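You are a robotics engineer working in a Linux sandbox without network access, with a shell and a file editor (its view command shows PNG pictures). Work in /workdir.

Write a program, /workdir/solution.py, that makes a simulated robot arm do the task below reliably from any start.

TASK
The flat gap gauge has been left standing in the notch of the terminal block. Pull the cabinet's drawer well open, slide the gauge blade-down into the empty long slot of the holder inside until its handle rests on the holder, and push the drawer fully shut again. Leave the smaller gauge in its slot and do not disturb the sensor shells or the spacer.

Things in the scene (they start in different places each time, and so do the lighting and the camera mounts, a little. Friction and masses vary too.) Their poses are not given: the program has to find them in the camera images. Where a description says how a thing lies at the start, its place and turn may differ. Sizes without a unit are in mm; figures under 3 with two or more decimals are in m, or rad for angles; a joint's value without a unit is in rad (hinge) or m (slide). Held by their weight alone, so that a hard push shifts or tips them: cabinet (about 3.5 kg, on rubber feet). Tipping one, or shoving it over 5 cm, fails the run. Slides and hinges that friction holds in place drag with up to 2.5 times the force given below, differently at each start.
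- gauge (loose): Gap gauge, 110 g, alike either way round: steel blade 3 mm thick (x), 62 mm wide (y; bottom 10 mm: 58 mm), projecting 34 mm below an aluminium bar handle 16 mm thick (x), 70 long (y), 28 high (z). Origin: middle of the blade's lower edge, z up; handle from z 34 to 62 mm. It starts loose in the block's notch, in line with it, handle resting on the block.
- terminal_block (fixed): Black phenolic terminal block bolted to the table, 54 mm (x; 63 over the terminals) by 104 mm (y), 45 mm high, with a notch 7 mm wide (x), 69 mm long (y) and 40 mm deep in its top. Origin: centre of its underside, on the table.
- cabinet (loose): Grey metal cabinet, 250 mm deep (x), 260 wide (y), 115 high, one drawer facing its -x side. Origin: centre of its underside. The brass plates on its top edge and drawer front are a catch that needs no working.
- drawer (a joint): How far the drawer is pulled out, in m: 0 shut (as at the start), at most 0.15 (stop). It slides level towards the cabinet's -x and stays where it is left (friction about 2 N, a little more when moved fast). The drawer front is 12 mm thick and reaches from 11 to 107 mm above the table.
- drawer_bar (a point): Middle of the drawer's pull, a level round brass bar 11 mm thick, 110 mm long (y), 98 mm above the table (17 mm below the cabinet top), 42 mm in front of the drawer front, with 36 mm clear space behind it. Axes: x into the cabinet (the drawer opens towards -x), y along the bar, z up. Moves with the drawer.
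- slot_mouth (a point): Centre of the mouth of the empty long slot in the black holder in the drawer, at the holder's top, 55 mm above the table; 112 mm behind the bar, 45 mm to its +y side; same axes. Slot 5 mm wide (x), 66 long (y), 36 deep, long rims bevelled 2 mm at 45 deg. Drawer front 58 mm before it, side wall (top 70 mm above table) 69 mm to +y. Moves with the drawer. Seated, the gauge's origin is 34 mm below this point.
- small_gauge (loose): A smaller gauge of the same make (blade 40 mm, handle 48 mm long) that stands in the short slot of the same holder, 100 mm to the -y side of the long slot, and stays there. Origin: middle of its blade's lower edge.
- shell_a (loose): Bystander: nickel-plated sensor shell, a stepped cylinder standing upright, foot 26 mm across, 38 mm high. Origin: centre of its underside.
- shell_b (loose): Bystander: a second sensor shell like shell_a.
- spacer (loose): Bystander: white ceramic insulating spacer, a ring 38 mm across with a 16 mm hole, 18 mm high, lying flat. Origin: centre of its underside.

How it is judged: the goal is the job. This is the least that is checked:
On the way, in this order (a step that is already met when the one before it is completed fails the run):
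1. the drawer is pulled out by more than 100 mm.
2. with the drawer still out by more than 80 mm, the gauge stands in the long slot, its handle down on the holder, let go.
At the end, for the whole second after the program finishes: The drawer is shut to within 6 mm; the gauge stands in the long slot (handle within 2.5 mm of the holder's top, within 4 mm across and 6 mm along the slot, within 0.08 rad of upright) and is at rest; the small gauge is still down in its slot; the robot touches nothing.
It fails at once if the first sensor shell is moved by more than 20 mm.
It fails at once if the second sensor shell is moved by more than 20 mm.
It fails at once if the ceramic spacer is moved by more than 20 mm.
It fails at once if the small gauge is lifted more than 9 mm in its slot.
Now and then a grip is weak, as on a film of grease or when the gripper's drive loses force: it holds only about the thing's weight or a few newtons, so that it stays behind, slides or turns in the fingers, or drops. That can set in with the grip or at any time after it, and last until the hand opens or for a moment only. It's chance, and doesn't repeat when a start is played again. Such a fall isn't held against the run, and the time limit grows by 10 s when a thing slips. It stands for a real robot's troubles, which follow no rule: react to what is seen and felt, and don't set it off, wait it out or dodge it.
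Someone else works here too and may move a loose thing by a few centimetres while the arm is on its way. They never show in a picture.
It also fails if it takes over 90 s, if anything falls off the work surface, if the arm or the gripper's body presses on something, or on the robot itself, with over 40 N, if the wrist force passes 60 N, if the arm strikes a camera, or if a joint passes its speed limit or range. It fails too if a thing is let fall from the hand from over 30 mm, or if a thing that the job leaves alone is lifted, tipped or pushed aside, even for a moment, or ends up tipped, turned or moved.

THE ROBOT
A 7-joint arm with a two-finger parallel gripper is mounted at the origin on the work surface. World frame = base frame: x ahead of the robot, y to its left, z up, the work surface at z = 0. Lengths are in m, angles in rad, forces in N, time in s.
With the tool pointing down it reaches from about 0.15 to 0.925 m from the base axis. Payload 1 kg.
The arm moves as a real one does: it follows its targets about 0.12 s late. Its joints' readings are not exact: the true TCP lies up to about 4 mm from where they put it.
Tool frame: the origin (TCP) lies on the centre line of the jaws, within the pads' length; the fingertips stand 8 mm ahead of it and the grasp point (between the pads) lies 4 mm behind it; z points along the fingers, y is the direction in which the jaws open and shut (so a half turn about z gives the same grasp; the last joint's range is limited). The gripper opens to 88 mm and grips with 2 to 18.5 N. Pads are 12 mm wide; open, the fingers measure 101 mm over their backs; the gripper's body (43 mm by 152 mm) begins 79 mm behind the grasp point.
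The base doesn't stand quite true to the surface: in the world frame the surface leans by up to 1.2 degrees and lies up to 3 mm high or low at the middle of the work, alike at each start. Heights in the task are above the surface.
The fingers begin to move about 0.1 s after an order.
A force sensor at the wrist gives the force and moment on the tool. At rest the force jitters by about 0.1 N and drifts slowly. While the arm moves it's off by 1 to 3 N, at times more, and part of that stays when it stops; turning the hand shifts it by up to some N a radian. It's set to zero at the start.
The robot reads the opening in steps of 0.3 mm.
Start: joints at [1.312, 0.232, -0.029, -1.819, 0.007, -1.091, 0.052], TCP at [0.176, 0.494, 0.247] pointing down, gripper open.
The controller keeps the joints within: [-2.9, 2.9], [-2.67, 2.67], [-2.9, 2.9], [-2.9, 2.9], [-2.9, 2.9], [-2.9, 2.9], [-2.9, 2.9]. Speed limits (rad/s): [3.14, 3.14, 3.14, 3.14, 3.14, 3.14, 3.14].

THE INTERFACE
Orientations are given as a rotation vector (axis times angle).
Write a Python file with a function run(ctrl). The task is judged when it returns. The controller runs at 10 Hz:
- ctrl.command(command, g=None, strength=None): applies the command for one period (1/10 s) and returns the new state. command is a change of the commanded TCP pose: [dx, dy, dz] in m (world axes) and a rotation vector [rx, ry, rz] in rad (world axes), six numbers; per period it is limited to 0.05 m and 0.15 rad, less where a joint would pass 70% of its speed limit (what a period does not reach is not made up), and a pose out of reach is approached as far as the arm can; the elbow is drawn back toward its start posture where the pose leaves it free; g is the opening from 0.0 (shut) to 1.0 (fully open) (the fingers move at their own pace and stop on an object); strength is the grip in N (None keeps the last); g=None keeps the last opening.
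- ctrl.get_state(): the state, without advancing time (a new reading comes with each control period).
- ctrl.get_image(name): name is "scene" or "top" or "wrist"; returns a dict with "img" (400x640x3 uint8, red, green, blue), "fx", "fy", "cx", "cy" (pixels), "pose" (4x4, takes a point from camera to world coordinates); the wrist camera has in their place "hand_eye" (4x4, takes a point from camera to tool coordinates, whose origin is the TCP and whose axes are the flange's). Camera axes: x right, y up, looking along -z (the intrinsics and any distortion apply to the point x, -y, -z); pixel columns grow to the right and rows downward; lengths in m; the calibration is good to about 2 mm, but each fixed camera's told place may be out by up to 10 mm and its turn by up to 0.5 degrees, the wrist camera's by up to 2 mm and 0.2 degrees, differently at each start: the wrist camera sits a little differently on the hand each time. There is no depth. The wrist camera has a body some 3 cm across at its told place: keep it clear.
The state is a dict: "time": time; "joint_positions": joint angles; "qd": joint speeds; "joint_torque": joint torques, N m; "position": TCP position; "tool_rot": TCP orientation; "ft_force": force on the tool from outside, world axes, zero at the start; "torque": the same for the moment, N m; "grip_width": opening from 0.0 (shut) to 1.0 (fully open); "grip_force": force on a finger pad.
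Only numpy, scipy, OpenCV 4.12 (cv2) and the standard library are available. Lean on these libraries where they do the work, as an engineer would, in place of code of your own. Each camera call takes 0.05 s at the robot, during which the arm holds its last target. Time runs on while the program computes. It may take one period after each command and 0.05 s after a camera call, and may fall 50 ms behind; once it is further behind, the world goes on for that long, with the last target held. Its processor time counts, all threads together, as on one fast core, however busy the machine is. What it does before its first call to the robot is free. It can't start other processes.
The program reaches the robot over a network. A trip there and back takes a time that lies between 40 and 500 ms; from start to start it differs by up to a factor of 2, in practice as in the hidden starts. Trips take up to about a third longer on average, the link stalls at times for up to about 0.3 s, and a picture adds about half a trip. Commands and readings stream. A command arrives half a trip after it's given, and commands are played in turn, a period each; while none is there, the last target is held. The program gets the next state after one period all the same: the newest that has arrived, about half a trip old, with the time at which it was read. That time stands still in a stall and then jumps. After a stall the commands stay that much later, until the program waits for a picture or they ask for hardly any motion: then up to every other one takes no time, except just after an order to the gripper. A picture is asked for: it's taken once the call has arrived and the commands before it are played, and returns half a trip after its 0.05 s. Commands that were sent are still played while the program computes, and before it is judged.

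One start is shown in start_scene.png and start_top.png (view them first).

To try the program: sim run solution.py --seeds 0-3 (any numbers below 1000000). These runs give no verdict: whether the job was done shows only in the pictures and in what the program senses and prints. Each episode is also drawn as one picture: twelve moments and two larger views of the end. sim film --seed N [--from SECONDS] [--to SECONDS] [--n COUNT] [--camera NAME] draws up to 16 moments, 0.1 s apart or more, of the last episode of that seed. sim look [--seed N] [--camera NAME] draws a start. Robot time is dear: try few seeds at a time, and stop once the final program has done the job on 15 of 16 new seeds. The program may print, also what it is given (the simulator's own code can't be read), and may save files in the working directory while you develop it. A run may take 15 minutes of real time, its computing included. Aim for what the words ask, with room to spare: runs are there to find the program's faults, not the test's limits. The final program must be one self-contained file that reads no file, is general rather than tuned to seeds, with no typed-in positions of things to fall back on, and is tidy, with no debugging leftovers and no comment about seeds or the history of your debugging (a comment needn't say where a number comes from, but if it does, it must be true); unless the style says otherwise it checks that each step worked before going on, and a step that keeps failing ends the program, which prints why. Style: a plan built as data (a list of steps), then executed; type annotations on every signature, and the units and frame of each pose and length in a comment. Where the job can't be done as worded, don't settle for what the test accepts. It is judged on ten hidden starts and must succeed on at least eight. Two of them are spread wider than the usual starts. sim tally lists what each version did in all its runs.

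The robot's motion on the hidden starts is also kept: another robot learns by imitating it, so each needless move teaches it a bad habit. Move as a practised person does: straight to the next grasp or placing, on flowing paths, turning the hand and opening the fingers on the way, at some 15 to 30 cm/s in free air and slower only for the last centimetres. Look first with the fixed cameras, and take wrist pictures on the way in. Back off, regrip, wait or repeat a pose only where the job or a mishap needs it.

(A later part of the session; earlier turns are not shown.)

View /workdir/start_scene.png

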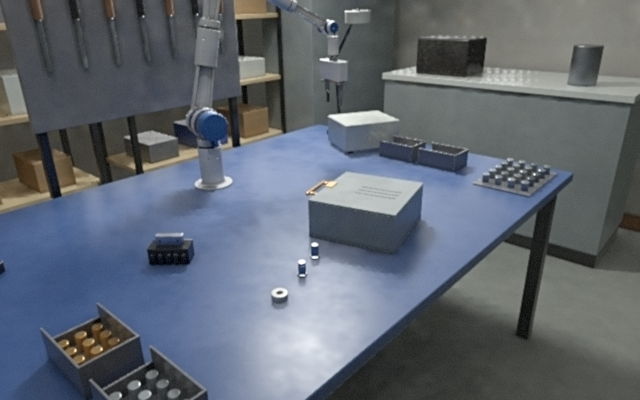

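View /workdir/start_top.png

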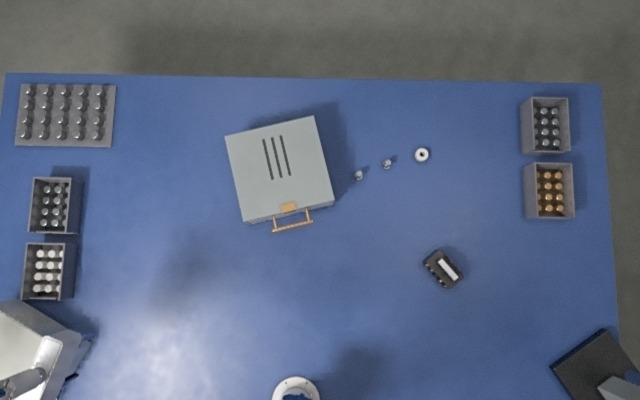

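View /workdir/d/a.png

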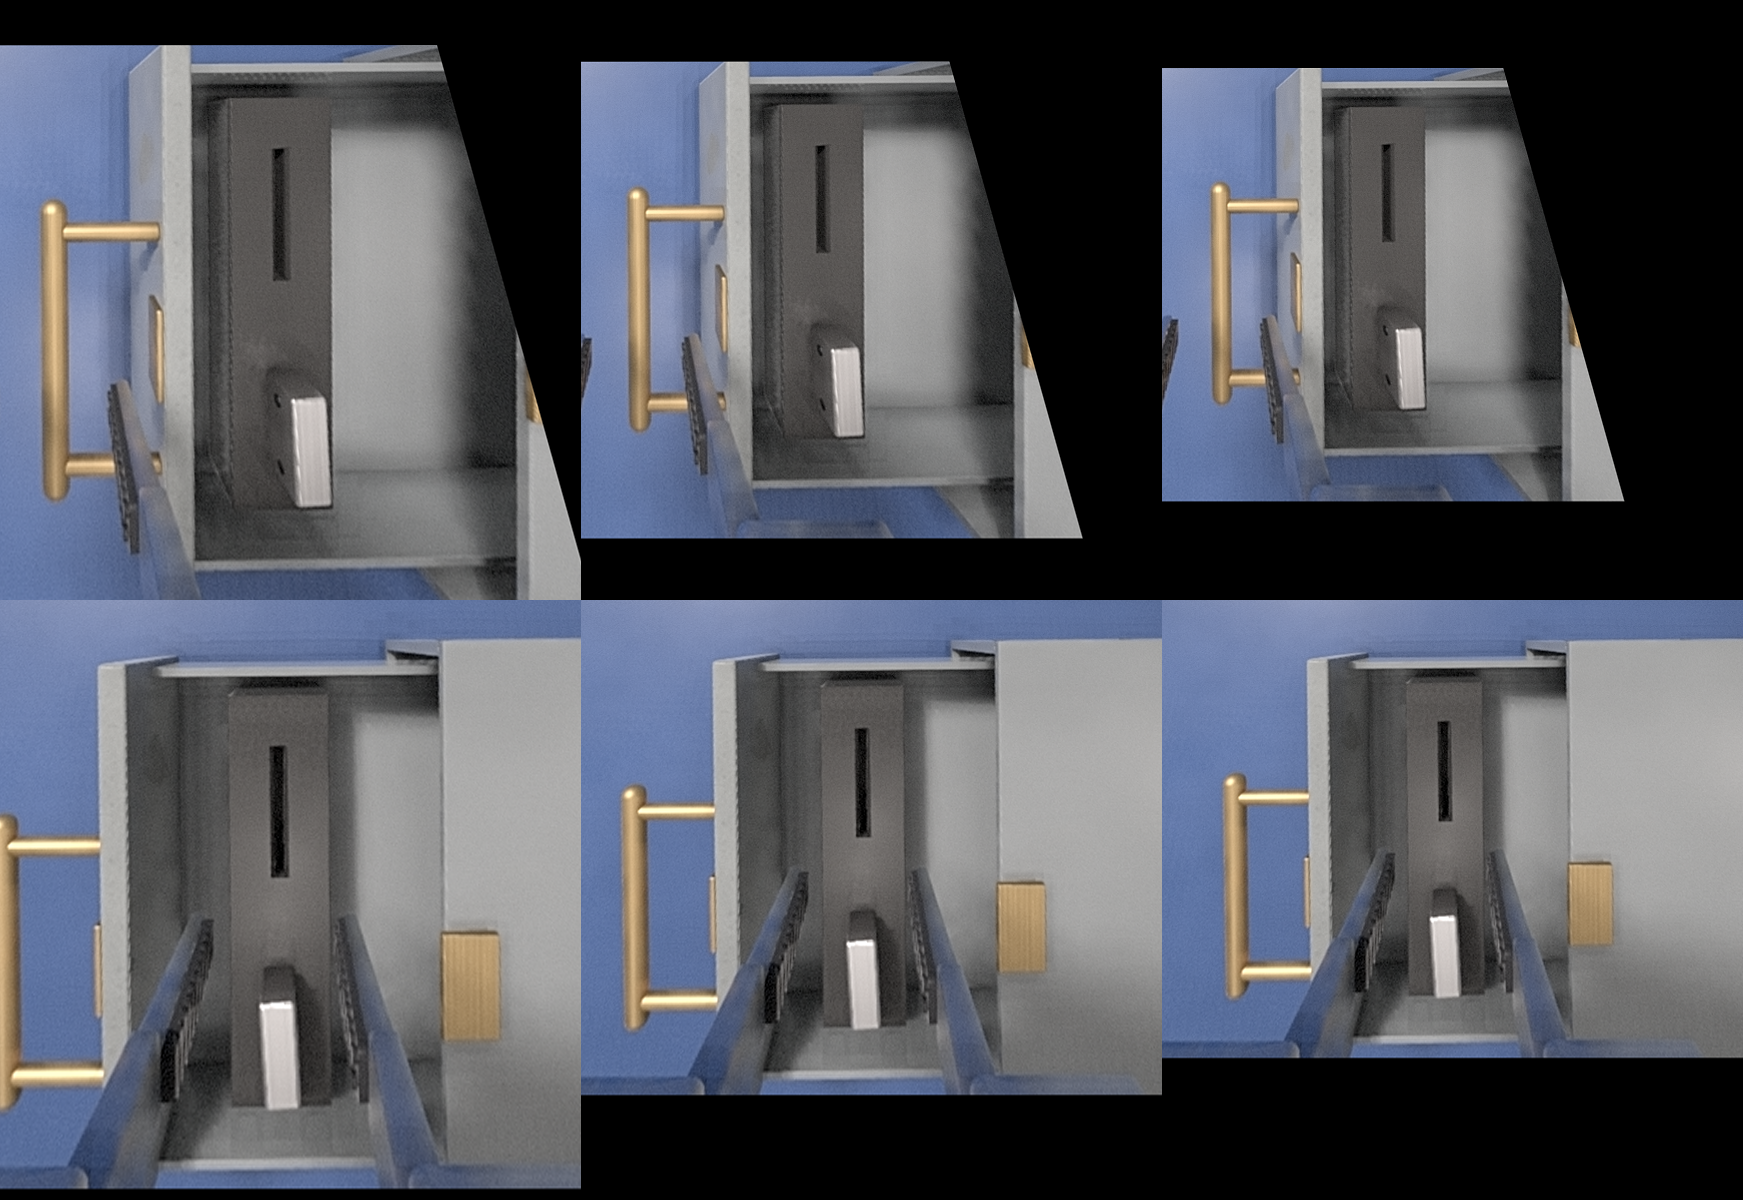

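```bash
cd /workdir; (for s in $(seq 24 99); do f=$(sim look --seed $s --camera top | awk '{print $2}'); mv $f d/top_$s.png; done) >/dev/null 2>&1 &
cat > p1.py <<'E'
"""Put the gap gauge away: open the drawer, stand the gauge in its slot, shut the drawer.

Units are m, rad, N and s unless a comment says mm or px. A pose is a 4x4 matrix that takes a
point from a thing's own frame to the world (robot base) frame unless its comment names another.

Own frames, all with z up:
  drawer  origin on the table under the middle of the bar, x into the cabinet, y along the bar
  case    the cabinet's housing; the same as the drawer frame when the drawer is shut
  block   origin in the middle of its underside, y along the notch
  gauge   origin in the middle of the blade's lower edge, y along the handle
"""
from __future__ import annotations

from collections import deque
from dataclasses import dataclass, field
from functools import cached_property
from itertools import product
from typing import Any, Callable, Sequence

import cv2
import numpy as np
from scipy.spatial.transform import Rotation, Slerp

cv2.setNumThreads(1)

Array = np.ndarray
Vector = Sequence[float]
MM = 0.001


class StepFailed(Exception):
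    """A step did not work; `resume` names the step of the plan from which to try again."""

    def __init__(self, why: str, resume: str | None = None) -> None:
        super().__init__(why)
        self.resume = resume


# ---------------------------------------------------------------------------------- geometry

def frame(shift: Vector = (0, 0, 0), turn: Vector = (0, 0, 0)) -> Array:
    """The pose with this translation (m) and rotation vector (rad)."""
    pose = np.eye(4)
    pose[:3, :3] = Rotation.from_rotvec(turn).as_matrix()
    pose[:3, 3] = shift
    return pose


def transform(pose: Array, points: Array) -> Array:
    """Points (..., 3) taken through a pose."""
    return points @ pose[:3, :3].T + pose[:3, 3]


def difference(start: Array, end: Array) -> Array:
    """Translation (m) and rotation vector (rad) from one pose to another, in the first one's axes."""
    step = np.linalg.inv(start) @ end
    return np.r_[step[:3, 3], Rotation.from_matrix(step[:3, :3]).as_rotvec()]


def raised(pose: Array, height: float) -> Array:
    """The pose moved up by `height` (m, world z)."""
    return frame((0, 0, height)) @ pose


def box(x: Vector, y: Vector, z: Vector) -> Array:
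    """The eight corners (m) of a box given by its extents (mm)."""
    return np.array(list(product(x, y, z))) * MM


def unit(vectors: Array) -> Array:
    """Vectors (..., n) scaled to length one."""
    return vectors / np.maximum(np.linalg.norm(vectors, axis=-1, keepdims=True), 1e-12)


# ------------------------------------------------------------------------------- edge models
# A model is an array with a row per sample point on the edges of a thing, in its own frame:
# position (3, m), direction of the edge (3), radius (m), weight. A radius other than zero marks
# the outline of a round brass rod with that axis; its sign says which side.

def edge(start: Vector, end: Vector, count: int, weight: float = 1.0, radius: float = 0.0) -> Array:
    """`count` samples of a straight edge; `start`, `end` and `radius` in mm."""
    first, span = np.array(start) * MM, np.subtract(end, start) * MM
    points = first + np.outer((np.arange(count) + 0.5) / count, span)
    return np.hstack([points, np.tile([*unit(span), radius * MM, weight], (count, 1))])


def outline(x: Vector, y: Vector, z: float, counts: tuple[int, int], weight: float = 1.0) -> Array:
    """A level rectangle (mm), with `counts` samples on each side along x and along y."""
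    return np.vstack([edge((x[0], v, z), (x[1], v, z), counts[0], weight) for v in y]
                     + [edge((u, y[0], z), (u, y[1], z), counts[1], weight) for u in x])


def moved(model: Array, pose: Array) -> Array:
    """A model taken through a pose."""
    return np.hstack([transform(pose, model[:, :3]), model[:, 3:6] @ pose[:3, :3].T, model[:, 6:]])


# Sizes in mm; those that the task does not give were measured in wrist pictures.
PULL = np.vstack(
    [edge((0, -42, 98), (0, 42, 98), 10, radius=5.5 * side) for side in (-1, 1)]
    + [edge((-1, 55 * side, 98), (1, 55 * side, 98), 2, radius=5.5 * side) for side in (-1, 1)]
    + [edge((9, y, 98), (30, y, 98), 4, radius=4 * side) for y in (-47, 47) for side in (-1, 1)])
TRAY = np.vstack([
    edge((42, 25, 107), (42, 115, 107), 8), edge((54, -100, 107), (54, 115, 107), 14),   # drawer front
    edge((85, 114, 70), (150, 114, 70), 6), edge((85, 118, 70), (150, 118, 70), 6),      # side wall
    edge((87, -20, 55), (87, 98, 55), 10), edge((137, -20, 55), (137, 98, 55), 10),      # holder
    edge((109.5, 14, 53), (109.5, 77, 53), 12), edge((114.5, 14, 53), (114.5, 77, 53), 12),  # slot
    edge((110.5, 78, 55), (113.5, 78, 55), 3, 3.0), edge((110.5, 12, 55), (113.5, 12, 55), 3, 3.0)])
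CASE = np.vstack(
    [outline((42, 292), (-130, 130), 115, (16, 16)), outline((42, 64), (-20, 20), 117, (3, 4))]
    + [outline((137, 257), (y - 3.5, y + 3.5), 115, (8, 1)) for y in (-25, 0, 25)])
BLOCK = outline((-27, 27), (-52, 52), 45, (8, 12))
HANDLE = outline((-7.6, 7.6), (-34.6, 34.6), 61.6, (5, 12))
# The end of the gauge that faces the wrist camera: the handle's lower edge and the blade's edge.
GAUGE_END = np.vstack([
    edge((-6, 34.6, 34.4), (6, 34.6, 34.4), 6),
    edge((-7.6, 34.6, 38), (-7.6, 34.6, 58), 3), edge((7.6, 34.6, 38), (7.6, 34.6, 58), 3),
    edge((-0.7, 31, 10), (0.7, 31, 10), 2)])


# ------------------------------------------------------------------------------------ vision

@dataclass
class View:
    """One picture and where it was taken from."""
    image: Array        # 400 x 640 x 3, red, green, blue
    focal: Array        # px
    centre: Array       # px
    pose: Array         # camera to world; the camera looks along its -z
    hidden: Array       # per pixel: not zero where something is known to be in the way

    def project(self, points: Array) -> Array:
        """Pixel columns and rows (..., 2) of world points (..., 3)."""
        local = (points - self.pose[:3, 3]) @ self.pose[:3, :3]
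        return self.centre + self.focal * local[..., :2] * (-1, 1) / np.minimum(local[..., 2:], -MM)

    def hide(self, corners: Array) -> None:
        """Disregard the pixels behind a convex body, given by its world points."""
        hull = cv2.convexHull(np.clip(self.project(corners), -5000, 5000).round().astype(np.int32))
        cv2.fillConvexPoly(self.hidden, hull, 1)

    def shows(self, pixels: Array) -> Array:
        """Which of these pixels (n, 2) are in the picture and not hidden."""
        inner = np.clip(pixels, 4, np.subtract(self.hidden.shape[::-1], 5))
        columns, rows = inner.round().astype(int).T
        return (inner == pixels).all(axis=1) & (self.hidden[rows, columns] == 0)

    @cached_property
    def colours(self) -> Array:
        """The picture with noise smoothed and contrast in the dark parts raised."""
        return cv2.GaussianBlur(cv2.sqrt(self.image.astype(np.float32) + 10), (0, 0), 0.7)

    @cached_property
    def grain(self) -> Array:
        """Per pixel, the cosine and sine of twice the edge normal's angle, fading where no edge is."""
        gx, gy = (cv2.Sobel(self.colours, -1, *order, scale=1 / 8) for order in ((1, 0), (0, 1)))
        xx, yy, xy = (cv2.transform(a * b, np.ones((1, 3))) for a, b in ((gx, gx), (gy, gy), (gx, gy)))
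        scale = (self.hidden == 0) / (xx + yy + np.float32(0.15))
        return cv2.merge([(xx - yy) * scale, 2 * xy * scale])


def sample(image: Array, pixels: Array) -> Array:
    """The image interpolated at an array (rows, columns, 2) of pixel positions."""
    return cv2.remap(image, pixels.astype(np.float32), None, cv2.INTER_LINEAR,
                     borderMode=cv2.BORDER_REPLICATE)


def trace(view: View, model: Array, pose: Array) -> tuple[Array, Array, Array]:
    """A model's world points, their pixels, and the edges' normals in the picture (out of a rod)."""
    points, along, radius = np.split(moved(model, pose)[:, :7], [3, 6], axis=1)
    across = unit(np.cross(along, points - view.pose[:3, 3]))
    points = points + radius * across
    pixels = view.project(points)
    normals = unit(view.project(points + MM * along) - pixels)[:, ::-1] * (1, -1)
    outward = view.project(points + MM * across * np.where(radius < 0, -1, 1)) - pixels
    return points, pixels, normals * np.sign((normals * outward).sum(axis=1, keepdims=True))


def search(view: View, model: Array, poses: Sequence[Array], reach: Vector) -> Array:
    """Of these poses, each shifted by up to `reach` (m, own axes), the one that best fits the edges."""
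    spacing = 2.5       # px between the places tried
    grain = cv2.GaussianBlur(view.grain, (0, 0), 0.6 * spacing)
    step = spacing * np.linalg.norm(transform(poses[0], model[:, :3]).mean(axis=0)
                                    - view.pose[:3, 3]) / view.focal[0]
    axes = [np.arange(-(r // step), r // step + 1) * step for r in reach]
    shifts = np.stack(np.meshgrid(*axes), axis=-1).reshape(-1, 3).astype(np.float32)
    best_score, best_pose = -np.inf, poses[0]
    for pose in poses:
        points, pixels, normals = trace(view, model, pose)
        slopes = (view.project(points[:, None] + MM * pose[:3, :3].T) - pixels[:, None]) / MM
        places = shifts @ slopes.astype(np.float32) + pixels[:, None].astype(np.float32)
        found = cv2.remap(grain, places, None, cv2.INTER_NEAREST)
        doubled = np.c_[normals[:, 0] ** 2 - normals[:, 1] ** 2, 2 * normals[:, 0] * normals[:, 1]]
        scores = (found @ (doubled * model[:, 7:]).astype(np.float32)[:, :, None]).sum(axis=0)
        if scores.max() > best_score:
            best_score, best_pose = scores.max(), pose @ frame(shifts[scores.argmax()])
    return best_pose


def edge_offsets(view: View, pixels: Array, normals: Array, brass: Array, reach: int) -> Array:
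    """How far (px) along each normal the picture's own edge lies; NaN where there is none."""
    steps = np.arange(-reach - 2, reach + 3)
    lines = pixels[:, None] + steps[:, None] * normals[:, None]
    sideways = (normals[:, ::-1] * (1, -1))[:, None]
    profiles = sum(sample(view.colours, lines + k * sideways) for k in (-1.2, 0, 1.2)) / 3
    slope = (profiles[:, 2:] - profiles[:, :-2]) / 2
    strength = np.where(brass[:, None], slope[..., 2] - slope[..., 0], np.linalg.norm(slope, axis=2))
    left, middle, right = strength[:, :-2], strength[:, 1:-1], strength[:, 2:]
    peaks = (middle >= left) & (middle > right) & (middle > 0.2)
    merit = peaks * middle * np.exp(-(steps[2:-2] / reach) ** 2)
    pick = np.arange(len(pixels)), merit.argmax(axis=1)
    fraction = (right - left)[pick] / np.maximum(2 * (2 * middle - left - right)[pick], 1e-6)
    return np.where(peaks[pick], steps[2:-2][pick[1]] + fraction, np.nan)


def fit(view: View, model: Array, pose: Array, spread: Vector,
        prior: Array | None = None) -> tuple[Array, float]:
    """Refine a pose on the picture's edges; return it and the share of the model that was seen.

    `spread` is how far the thing may lie from `prior` (by default `pose`), in its own axes:
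    three lengths (m) and three angles (rad).
    """
    prior = pose if prior is None else prior
    stiffness = np.diag(1 / np.square(spread))
    support = 0.0
    for reach in (5, 4, 3, 2):
        points, pixels, normals = trace(view, model, pose)
        shown = view.shows(pixels)
        offsets = edge_offsets(view, pixels, normals, model[:, 6] != 0, reach)
        used = shown & np.isfinite(offsets)
        if used.sum() < 8:
            return pose, 0.0
        points, pixels, normals, offsets = points[used], pixels[used], normals[used], offsets[used]
        axes = np.broadcast_to(pose[:3, :3].T, (len(points), 3, 3))
        motions = np.concatenate([axes, np.cross(axes, (points - pose[:3, 3])[:, None])], axis=1)
        flow = (view.project(points[:, None] + 1e-5 * motions) - pixels[:, None]) / 1e-5
        jacobian = (flow * normals[:, None]).sum(axis=2)
        pull = stiffness @ difference(pose, prior)
        change = np.zeros(6)
        for _ in range(5):      # least squares, reweighted so that stray edges count for little
            weights = model[used, 7] / (1 + ((offsets - jacobian @ change) / (0.3 * reach)) ** 2)
            change = np.linalg.solve(jacobian.T * weights @ jacobian + stiffness,
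                                     jacobian.T * weights @ offsets + pull)
        pose = pose @ frame(change[:3], change[3:])
        support = (np.abs(offsets - jacobian @ change) < 1.2).sum() / shown.sum()
    return pose, float(support)


def turned(pose: Array, limit: float, step: float, axis: Vector = (0, 0, 1)) -> list[Array]:
    """The pose turned about one of its own axes by steps up to +-`limit` (rad)."""
    count = round(limit / step)
    return [pose @ frame(turn=np.multiply(axis, k * step)) for k in range(-count, count + 1)]
E
cat > dev.py <<'E'
from p1 import *
import pickle,time
np.set_printoptions(precision=2,suppress=True,linewidth=220)
def mk(d):
    tool=frame(d['s']['position'],d['s']['tool_rot'])
    v=View(d['img'],np.array([d['fx'],d['fy']]),np.array([d['cx'],d['cy']]),tool@d['hand_eye'] if 'hand_eye' in d else d['pose'],np.zeros((400,640),'u1'))
    if 'hand_eye' in d:
        h=d['s']['grip_width']*44
        for s in (-1,1):
            v.hide(transform(tool,box((-8,8),(s*(h-1),s*(h+8)),(-40,10))))
            v.hide(transform(tool,box((-11,11),(s*(h+1),s*(h+15)),(-80,-25))))
        v.hidden[384:]=1
    return v,tool
def draw(v,items,k=2):
    im=cv2.resize(v.image,None,fx=k,fy=k,interpolation=cv2.INTER_CUBIC)
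    hid=cv2.resize(v.hidden,None,fx=k,fy=k); im[hid>0]=im[hid>0]*np.array([1,.7,.7])
    for m,p in items:
        _,px,n=trace(v,m,p)
        for q,ok in zip(px,v.shows(px)):
            if abs(q).max()<2000: cv2.circle(im,tuple((((q+.5)*k-.5)*8).round().astype(int)),10,(0,255,0) if ok else (255,0,0),-1,cv2.LINE_AA,3)
    return im[...,::-1]
def resid(v,m,p):
    "offset in mm along own-frame across dir, per sample"
    pts,px,n=trace(v,m,p); o=edge_offsets(v,px,n,m[:,6]!=0,4); o[~v.shows(px)]=np.nan
    ax=np.where(abs(m[:,3])>.9,1,0); d=p[:3,:3].T[ax]
    return o/((v.project(pts+MM*d)-px)*n).sum(1)
def groups(m):
    key=[tuple(np.round(np.r_[r[:3]*(1-abs(r[3:6]))*1e3,r[6]*1e3],1).tolist())+('xyz'[abs(r[3:6]).argmax()],) for r in m]
    return {k:np.array([q==k for q in key]) for k in dict.fromkeys(key)}
def report(m,rs):
    import warnings; warnings.simplefilter('ignore')
    for k,g in groups(m).items(): print(f'{str(k):42}',np.array([np.nanmedian(r[g]) for r in rs]))
E
cat > t3.py <<'E'
from dev import *
SP=[.02,.02,.01,.02,.02,.1]
shut=np.vstack([PULL,CASE]); opn=np.vstack([PULL,TRAY]); blk=np.vstack([BLOCK,moved(HANDLE,frame((0,0,.011)))]); hand=np.vstack([HANDLE,GAUGE_END])
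rs={k:[] for k in 'sobh'}; ims=[]
for f,b,g in (('563',(.563,.094,.18),(.466,-.302,-.17)),('572',(.572,.123,-.11),(.52,-.275,-.68))):
    log,p=pickle.load(open(f'd/ex2_{f}.pkl','rb')); w=[q for q in p if q['name']=='wrist']
    B=frame((b[0],b[1],0),(0,0,b[2])); G=frame((g[0],g[1],0),(0,0,g[2]))
    for key,m,P,idx in (('s',shut,B,(1,2,3)),('o',opn,B@frame((-.133,0,0)),(4,5,6,12,13,14)),('b',blk,G,(7,8)),('h',hand,None,(9,10,11,12,13,14))):
        for i in idx:
            v,tool=mk(w[i]); t=time.time()
            H=tool@np.linalg.inv(frame((0,0,.049),(0,0,np.pi/2))@frame(turn=(np.pi,0,0)))
            if key=='o' and i>8: v.hide(transform(H,box((-10,10),(-37,37),(32,64)))); v.hide(transform(H,box((-3,3),(-33,33),(0,34))))
            if key=='h': P0=H; p1=search(v,m,[H],(.003,.008,.008)); p2,s=fit(v,m,p1,[.003,.01,.01,.02,.002,.002])
            else: P0=P; p1=search(v,m,turned(P,.06,.03),(.03,.03,0)); p2,s=fit(v,m,p1,SP)
            print(f,key,i,difference(P0,p2)*1e3,round(s,2),round(time.time()-t,3), Rotation.from_matrix(p2[:3,:3]).as_matrix()[:2,2]*1e3)
            rs[key].append(resid(v,m,p2))
            if f=='572' and (key,i) in (('s',1),('o',5),('o',13),('b',7),('h',13),('h',11)): ims.append(draw(v,[(m,p2)]))
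for k,m in zip('sobh',(shut,opn,blk,hand)): print(k); report(m,rs[k])
cv2.imwrite('d/a.png',np.vstack([np.hstack([a[:,150:1150] for a in ims[i:i+2]]) for i in (0,2,4)]))
E
python3 t3.py
```

View /workdir/d/a.png

```text
563 s 1 [-0.16  0.89  0.62  9.67  2.89 -0.96] 0.87 0.058 [ 4.57 -9.  ]
563 s 2 [ 0.09 -0.46 -0.52  2.09 -6.15 -8.66] 0.79 0.061 [-5.69 -3.13]
563 s 3 [  0.7   -0.88  -1.1   -4.36 -15.31 -18.4 ] 0.79 0.06 [-15.83   1.7 ]
563 o 4 [ 2.39 -1.03 -1.47 15.85 -8.76  2.73] 0.91 0.061 [ -5.75 -17.17]
563 o 5 [ 1.23 -1.13  0.63 10.68  0.98  2.52] 0.92 0.049 [  2.89 -10.33]
563 o 6 [-0.56  1.53  1.78 13.24 14.33 -2.22] 0.84 0.043 [ 16.46 -10.48]
563 o 12 [-0.4   0.54  1.41  8.33  7.17 -0.61] 0.92 0.035 [ 8.54 -6.91]
563 o 13 [-0.77  0.08  1.49  3.92 10.13 -0.14] 0.89 0.045 [10.67 -2.04]
563 o 14 [-0.62 -0.89  2.09 -5.79 13.35  1.98] 0.87 0.049 [12.09  8.1 ]
563 b 7 [ 0.09 -2.37 -2.62 -4.9  -8.97 -1.95] 0.92 0.038 [-8.    6.35]
563 b 8 [-1.04 -2.79 -3.36 -8.31  3.92 -8.56] 0.69 0.049 [5.31 7.51]
563 h 9 [ 1.02 -3.1  -2.67 -8.42 -0.06 -0.21] 0.79 0.024 [1.32 7.32]
563 h 10 [  1.48  -3.39  -3.04 -10.56   0.21   0.75] 0.85 0.021 [1.95 9.44]
563 h 11 [  1.46  -3.81  -3.4  -14.64   0.19   0.73] 0.91 0.022 [ 2.72 13.39]
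563 h 12 [ 1.51 -2.28 -3.02 16.06  0.1   0.69] 0.85 0.027 [  2.91 -16.44]
563 h 13 [ 1.55 -1.9  -2.16 16.9   0.12  0.66] 0.85 0.027 [  3.73 -17.11]
563 h 14 [ 1.3  -1.54 -1.73 19.67  0.09  0.37] 0.7 0.028 [  4.01 -19.97]
572 s 1 [  0.95  -2.02  -1.79 -10.48  -9.85  12.09] 0.86 0.053 [-8.71 11.44]
572 s 2 [ 0.16 -0.91 -1.05  3.7  -4.24  1.58] 0.76 0.052 [-4.62 -3.22]
572 s 3 [ 0.29 -0.89 -1.17  3.97 -6.4  -2.56] 0.72 0.059 [-6.81 -3.24]
572 o 4 [-0.58 -2.68 -0.93 12.19 -3.31 10.38] 0.86 0.062 [ -4.57 -11.77]
572 o 5 [-1.77 -2.56  0.67 10.68  3.23 11.34] 0.9 0.051 [  2.1  -10.96]
572 o 6 [-3.47 -1.29  1.4   7.12 14.12  9.62] 0.78 0.038 [13.3  -8.56]
572 o 12 [-3.18 -1.97  1.31  2.05  8.76 10.58] 0.86 0.039 [ 8.49 -2.95]
572 o 13 [-2.74 -1.57  1.79  4.68  9.6   9.45] 0.86 0.046 [ 9.06 -5.67]
572 o 14 [-3.07 -2.59  2.6  -5.25 17.9  10.12] 0.93 0.053 [18.35  3.34]
572 b 7 [-0.54  0.87 -0.86 14.83  6.07  0.58] 0.86 0.036 [ -4.6  -15.35]
572 b 8 [-0.66  0.66 -1.16 13.42  5.97 -0.83] 0.76 0.039 [ -3.8  -14.18]
572 h 9 [  0.74  -3.07  -3.44 -16.99   0.07   0.46] 0.91 0.025 [10.42 12.39]
572 h 10 [ 0.87 -2.17 -2.84 -6.98 -0.    0.27] 0.74 0.027 [3.69 4.88]
572 h 11 [ 0.77 -2.33 -3.04 -8.24  0.01  0.36] 0.83 0.027 [4.9  5.64]
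572 h 12 [ 0.76 -2.6  -3.86 -8.1  -0.1  -0.11] 0.74 0.03 [0.51 7.41]
572 h 13 [ 2.01 -2.69 -4.32 -6.45  0.08  0.71] 0.83 0.026 [1.6  6.08]
572 h 14 [ 2.09 -2.5  -3.23 -9.49  0.04  0.7 ] 0.94 0.03 [1.39 8.93]
s
(0.0, -0.0, 98.0, -5.5, 'y')               [-0.09 -0.1   0.04 -0.26 -0.23 -0.22]
(0.0, -0.0, 98.0, 5.5, 'y')                [0.28 0.38 0.14 0.26 0.29 0.89]
(-0.0, -55.0, 98.0, -5.5, 'x')             [0.28  nan  nan 0.07  nan  nan]
(-0.0, 55.0, 98.0, 5.5, 'x')               [-0.01 -0.09 -0.22 -0.22 -0.1  -0.1 ]
(0.0, -47.0, 98.0, -4.0, 'x')              [0.05 0.07  nan 0.06 0.    nan]
(0.0, -47.0, 98.0, 4.0, 'x')               [-0.31 -0.67   nan -0.75 -0.65   nan]
(0.0, 47.0, 98.0, -4.0, 'x')               [0.06 0.22 0.09 0.35 0.62 0.56]
(0.0, 47.0, 98.0, 4.0, 'x')                [ 0.2   0.21  0.16 -0.2   0.1   0.07]
(0.0, -130.0, 115.0, 0.0, 'x')             [nan nan nan nan nan nan]
(0.0, 130.0, 115.0, 0.0, 'x')              [nan nan nan nan nan nan]
(42.0, -0.0, 115.0, 0.0, 'y')              [-0.03  0.04  0.31  1.2   0.09  0.33]
(292.0, -0.0, 115.0, 0.0, 'y')             [nan nan nan nan nan nan]
(0.0, -20.0, 117.0, 0.0, 'x')              [-0.41 -0.17 -0.1  -0.59  0.09 -0.13]
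(0.0, 20.0, 117.0, 0.0, 'x')               [-0.46 -0.17  0.03  0.13 -0.14 -0.05]
(42.0, -0.0, 117.0, 0.0, 'y')              [-1.73 -0.82 -0.03 -0.45 -0.5  -0.1 ]
(64.0, -0.0, 117.0, 0.0, 'y')              [-1.65 -1.24 -0.53 -0.45 -0.89 -0.45]
(0.0, -28.5, 115.0, 0.0, 'x')              [ 0.02   nan   nan -0.05   nan   nan]
(0.0, -21.5, 115.0, 0.0, 'x')              [-0.02   nan   nan  0.96   nan   nan]
(137.0, -0.0, 115.0, 0.0, 'y')             [-0.1  -0.14  0.07  0.35  0.01  0.54]
(257.0, -0.0, 115.0, 0.0, 'y')             [nan nan nan nan nan nan]
(0.0, -3.5, 115.0, 0.0, 'x')               [-0.09   nan   nan -0.49   nan   nan]
(0.0, 3.5, 115.0, 0.0, 'x')                [0.25  nan  nan 0.58  nan  nan]
(0.0, 21.5, 115.0, 0.0, 'x')               [-0.2    nan   nan -0.86   nan   nan]
(0.0, 28.5, 115.0, 0.0, 'x')               [0.11  nan  nan 0.5   nan  nan]
o
(0.0, -0.0, 98.0, -5.5, 'y')               [-0.07 -0.22 -0.47 -0.25 -0.31 -0.2  -0.2  -0.15 -0.45 -0.37 -0.4  -0.25]
(0.0, -0.0, 98.0, 5.5, 'y')                [-0.05  0.18  0.07  0.21  0.19  0.23  0.06  0.49  0.11  0.13  0.09  0.19]
(-0.0, -55.0, 98.0, -5.5, 'x')             [  nan -0.33  0.75  0.77   nan   nan   nan -0.07  0.3   0.51   nan   nan]
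(-0.0, 55.0, 98.0, 5.5, 'x')               [ 0.11 -0.09 -0.55 -0.68 -0.57 -0.5  -0.04 -0.11 -0.46 -0.65 -0.5  -0.29]
(0.0, -47.0, 98.0, -4.0, 'x')              [  nan -0.57  0.15  0.13  0.66   nan   nan -0.18 -0.    0.14  0.48   nan]
(0.0, -47.0, 98.0, 4.0, 'x')               [  nan -0.63 -0.64 -0.61 -0.36   nan   nan -0.92 -0.52 -0.26 -0.17   nan]
(0.0, 47.0, 98.0, -4.0, 'x')               [-0.14 -0.09  0.14  0.06  0.11  0.18  0.28  0.61  0.27  0.22  0.3   0.37]
(0.0, 47.0, 98.0, 4.0, 'x')                [-0.    0.25 -0.32 -0.26 -0.39 -0.39 -0.18 -0.07 -0.22 -0.22 -0.25 -0.32]
(42.0, 0.0, 107.0, 0.0, 'y')               [0.85 0.75 0.35 0.71 0.64 0.37 0.55 0.67 0.69 0.82 0.81 0.23]
(54.0, -0.0, 107.0, 0.0, 'y')              [-0.05 -0.39 -0.46 -0.25 -0.35 -0.49 -0.06 -0.26 -0.15 -0.12 -0.12 -0.47]
(0.0, 114.0, 70.0, 0.0, 'x')               [  nan  0.03 -0.09  0.01 -0.03 -0.05   nan -0.02 -0.11 -0.05 -0.15 -0.18]
(0.0, 118.0, 70.0, 0.0, 'x')               [ nan 0.   0.2  0.27 0.17 0.15  nan 0.17 0.3  0.46 0.19 0.18]
(87.0, -0.0, 55.0, 0.0, 'y')               [ 0.17 -0.08  0.48  0.55  0.46  0.14 -0.68  0.08  0.99  1.    0.81  0.37]
(137.0, -0.0, 55.0, 0.0, 'y')              [-0.08  0.03 -1.17 -0.6  -0.51 -0.88  0.03  0.11  0.05 -0.03 -0.14 -0.2 ]
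(109.5, 0.0, 53.0, 0.0, 'y')               [ 0.36  0.46  0.62  0.34  0.43   nan -0.   -0.52 -1.31 -1.24 -0.01   nan]
(114.5, 0.0, 53.0, 0.0, 'y')               [-0.21 -0.21 -0.    0.07 -0.04 -0.09 -0.41  0.    0.02 -0.15 -0.14   nan]
(0.0, 78.0, 55.0, 0.0, 'x')                [-0.04 -0.17 -0.17 -0.05 -0.03 -0.    0.07 -0.12 -0.19 -0.08 -0.05  0.02]
(0.0, 12.0, 55.0, 0.0, 'x')                [ 0.13  0.32  0.36   nan   nan   nan -0.1   0.08  0.17   nan   nan   nan]
b
(-0.0, -52.0, 45.0, 0.0, 'x')              [ 0.09 -0.05  0.02  0.08]
(-0.0, 52.0, 45.0, 0.0, 'x')               [-0.14 -0.04  0.14 -0.02]
(-27.0, -0.0, 45.0, 0.0, 'y')              [-0.38  0.49 -0.06  0.05]
(27.0, -0.0, 45.0, 0.0, 'y')               [ 0.24  0.26 -0.02 -0.07]
(-0.0, -34.6, 72.6, 0.0, 'x')              [ 0.01  0.1   0.06 -0.01]
(-0.0, 34.6, 72.6, 0.0, 'x')               [ 0.16  0.05 -0.16  0.07]
(-7.6, -0.0, 72.6, 0.0, 'y')               [-0.18 -0.49 -0.01 -0.09]
(7.6, -0.0, 72.6, 0.0, 'y')                [0.23 0.4  0.06 0.53]
h
(-0.0, -34.6, 61.6, 0.0, 'x')              [ 0.03 -0.04 -0.07 -0.05 -0.07  0.03 -0.04 -0.01 -0.05  0.01 -0.94 -0.13]
(-0.0, 34.6, 61.6, 0.0, 'x')               [ 0.12  0.01 -0.01 -0.27 -0.24 -0.06  0.01  0.07  0.06  0.04  0.08  0.01]
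(-7.6, -0.0, 61.6, 0.0, 'y')               [-0.68  0.17  0.16  0.13  0.14  0.38  0.02  0.07  0.09  0.02  0.16  0.25]
(7.6, -0.0, 61.6, 0.0, 'y')                [ 0.3  -0.12 -0.1  -0.06 -0.17  0.03  1.14 -0.73 -0.57 -0.56 -0.33 -0.19]
(-0.0, 34.6, 34.4, 0.0, 'x')               [-0.04 -0.02  0.05  0.06  0.06 -0.04  0.05 -0.06 -0.03 -0.05 -0.02 -0.02]
(-7.6, 34.6, 0.0, 0.0, 'z')                [ 0.03 -0.73 -0.76 -0.91 -0.07 -0.66  0.01  0.03  0.16  0.1   0.    0.04]
(7.6, 34.6, 0.0, 0.0, 'z')                 [ 0.05 -0.25 -0.16 -0.14 -0.23  0.02 -0.29  0.81 -0.39  1.17 -0.09 -0.23]
(-0.0, 31.0, 10.0, 0.0, 'x')               [-0.08  1.64  1.74 -2.24  0.84  0.61 -2.4   1.15  1.18  1.22  1.26  1.43]
```

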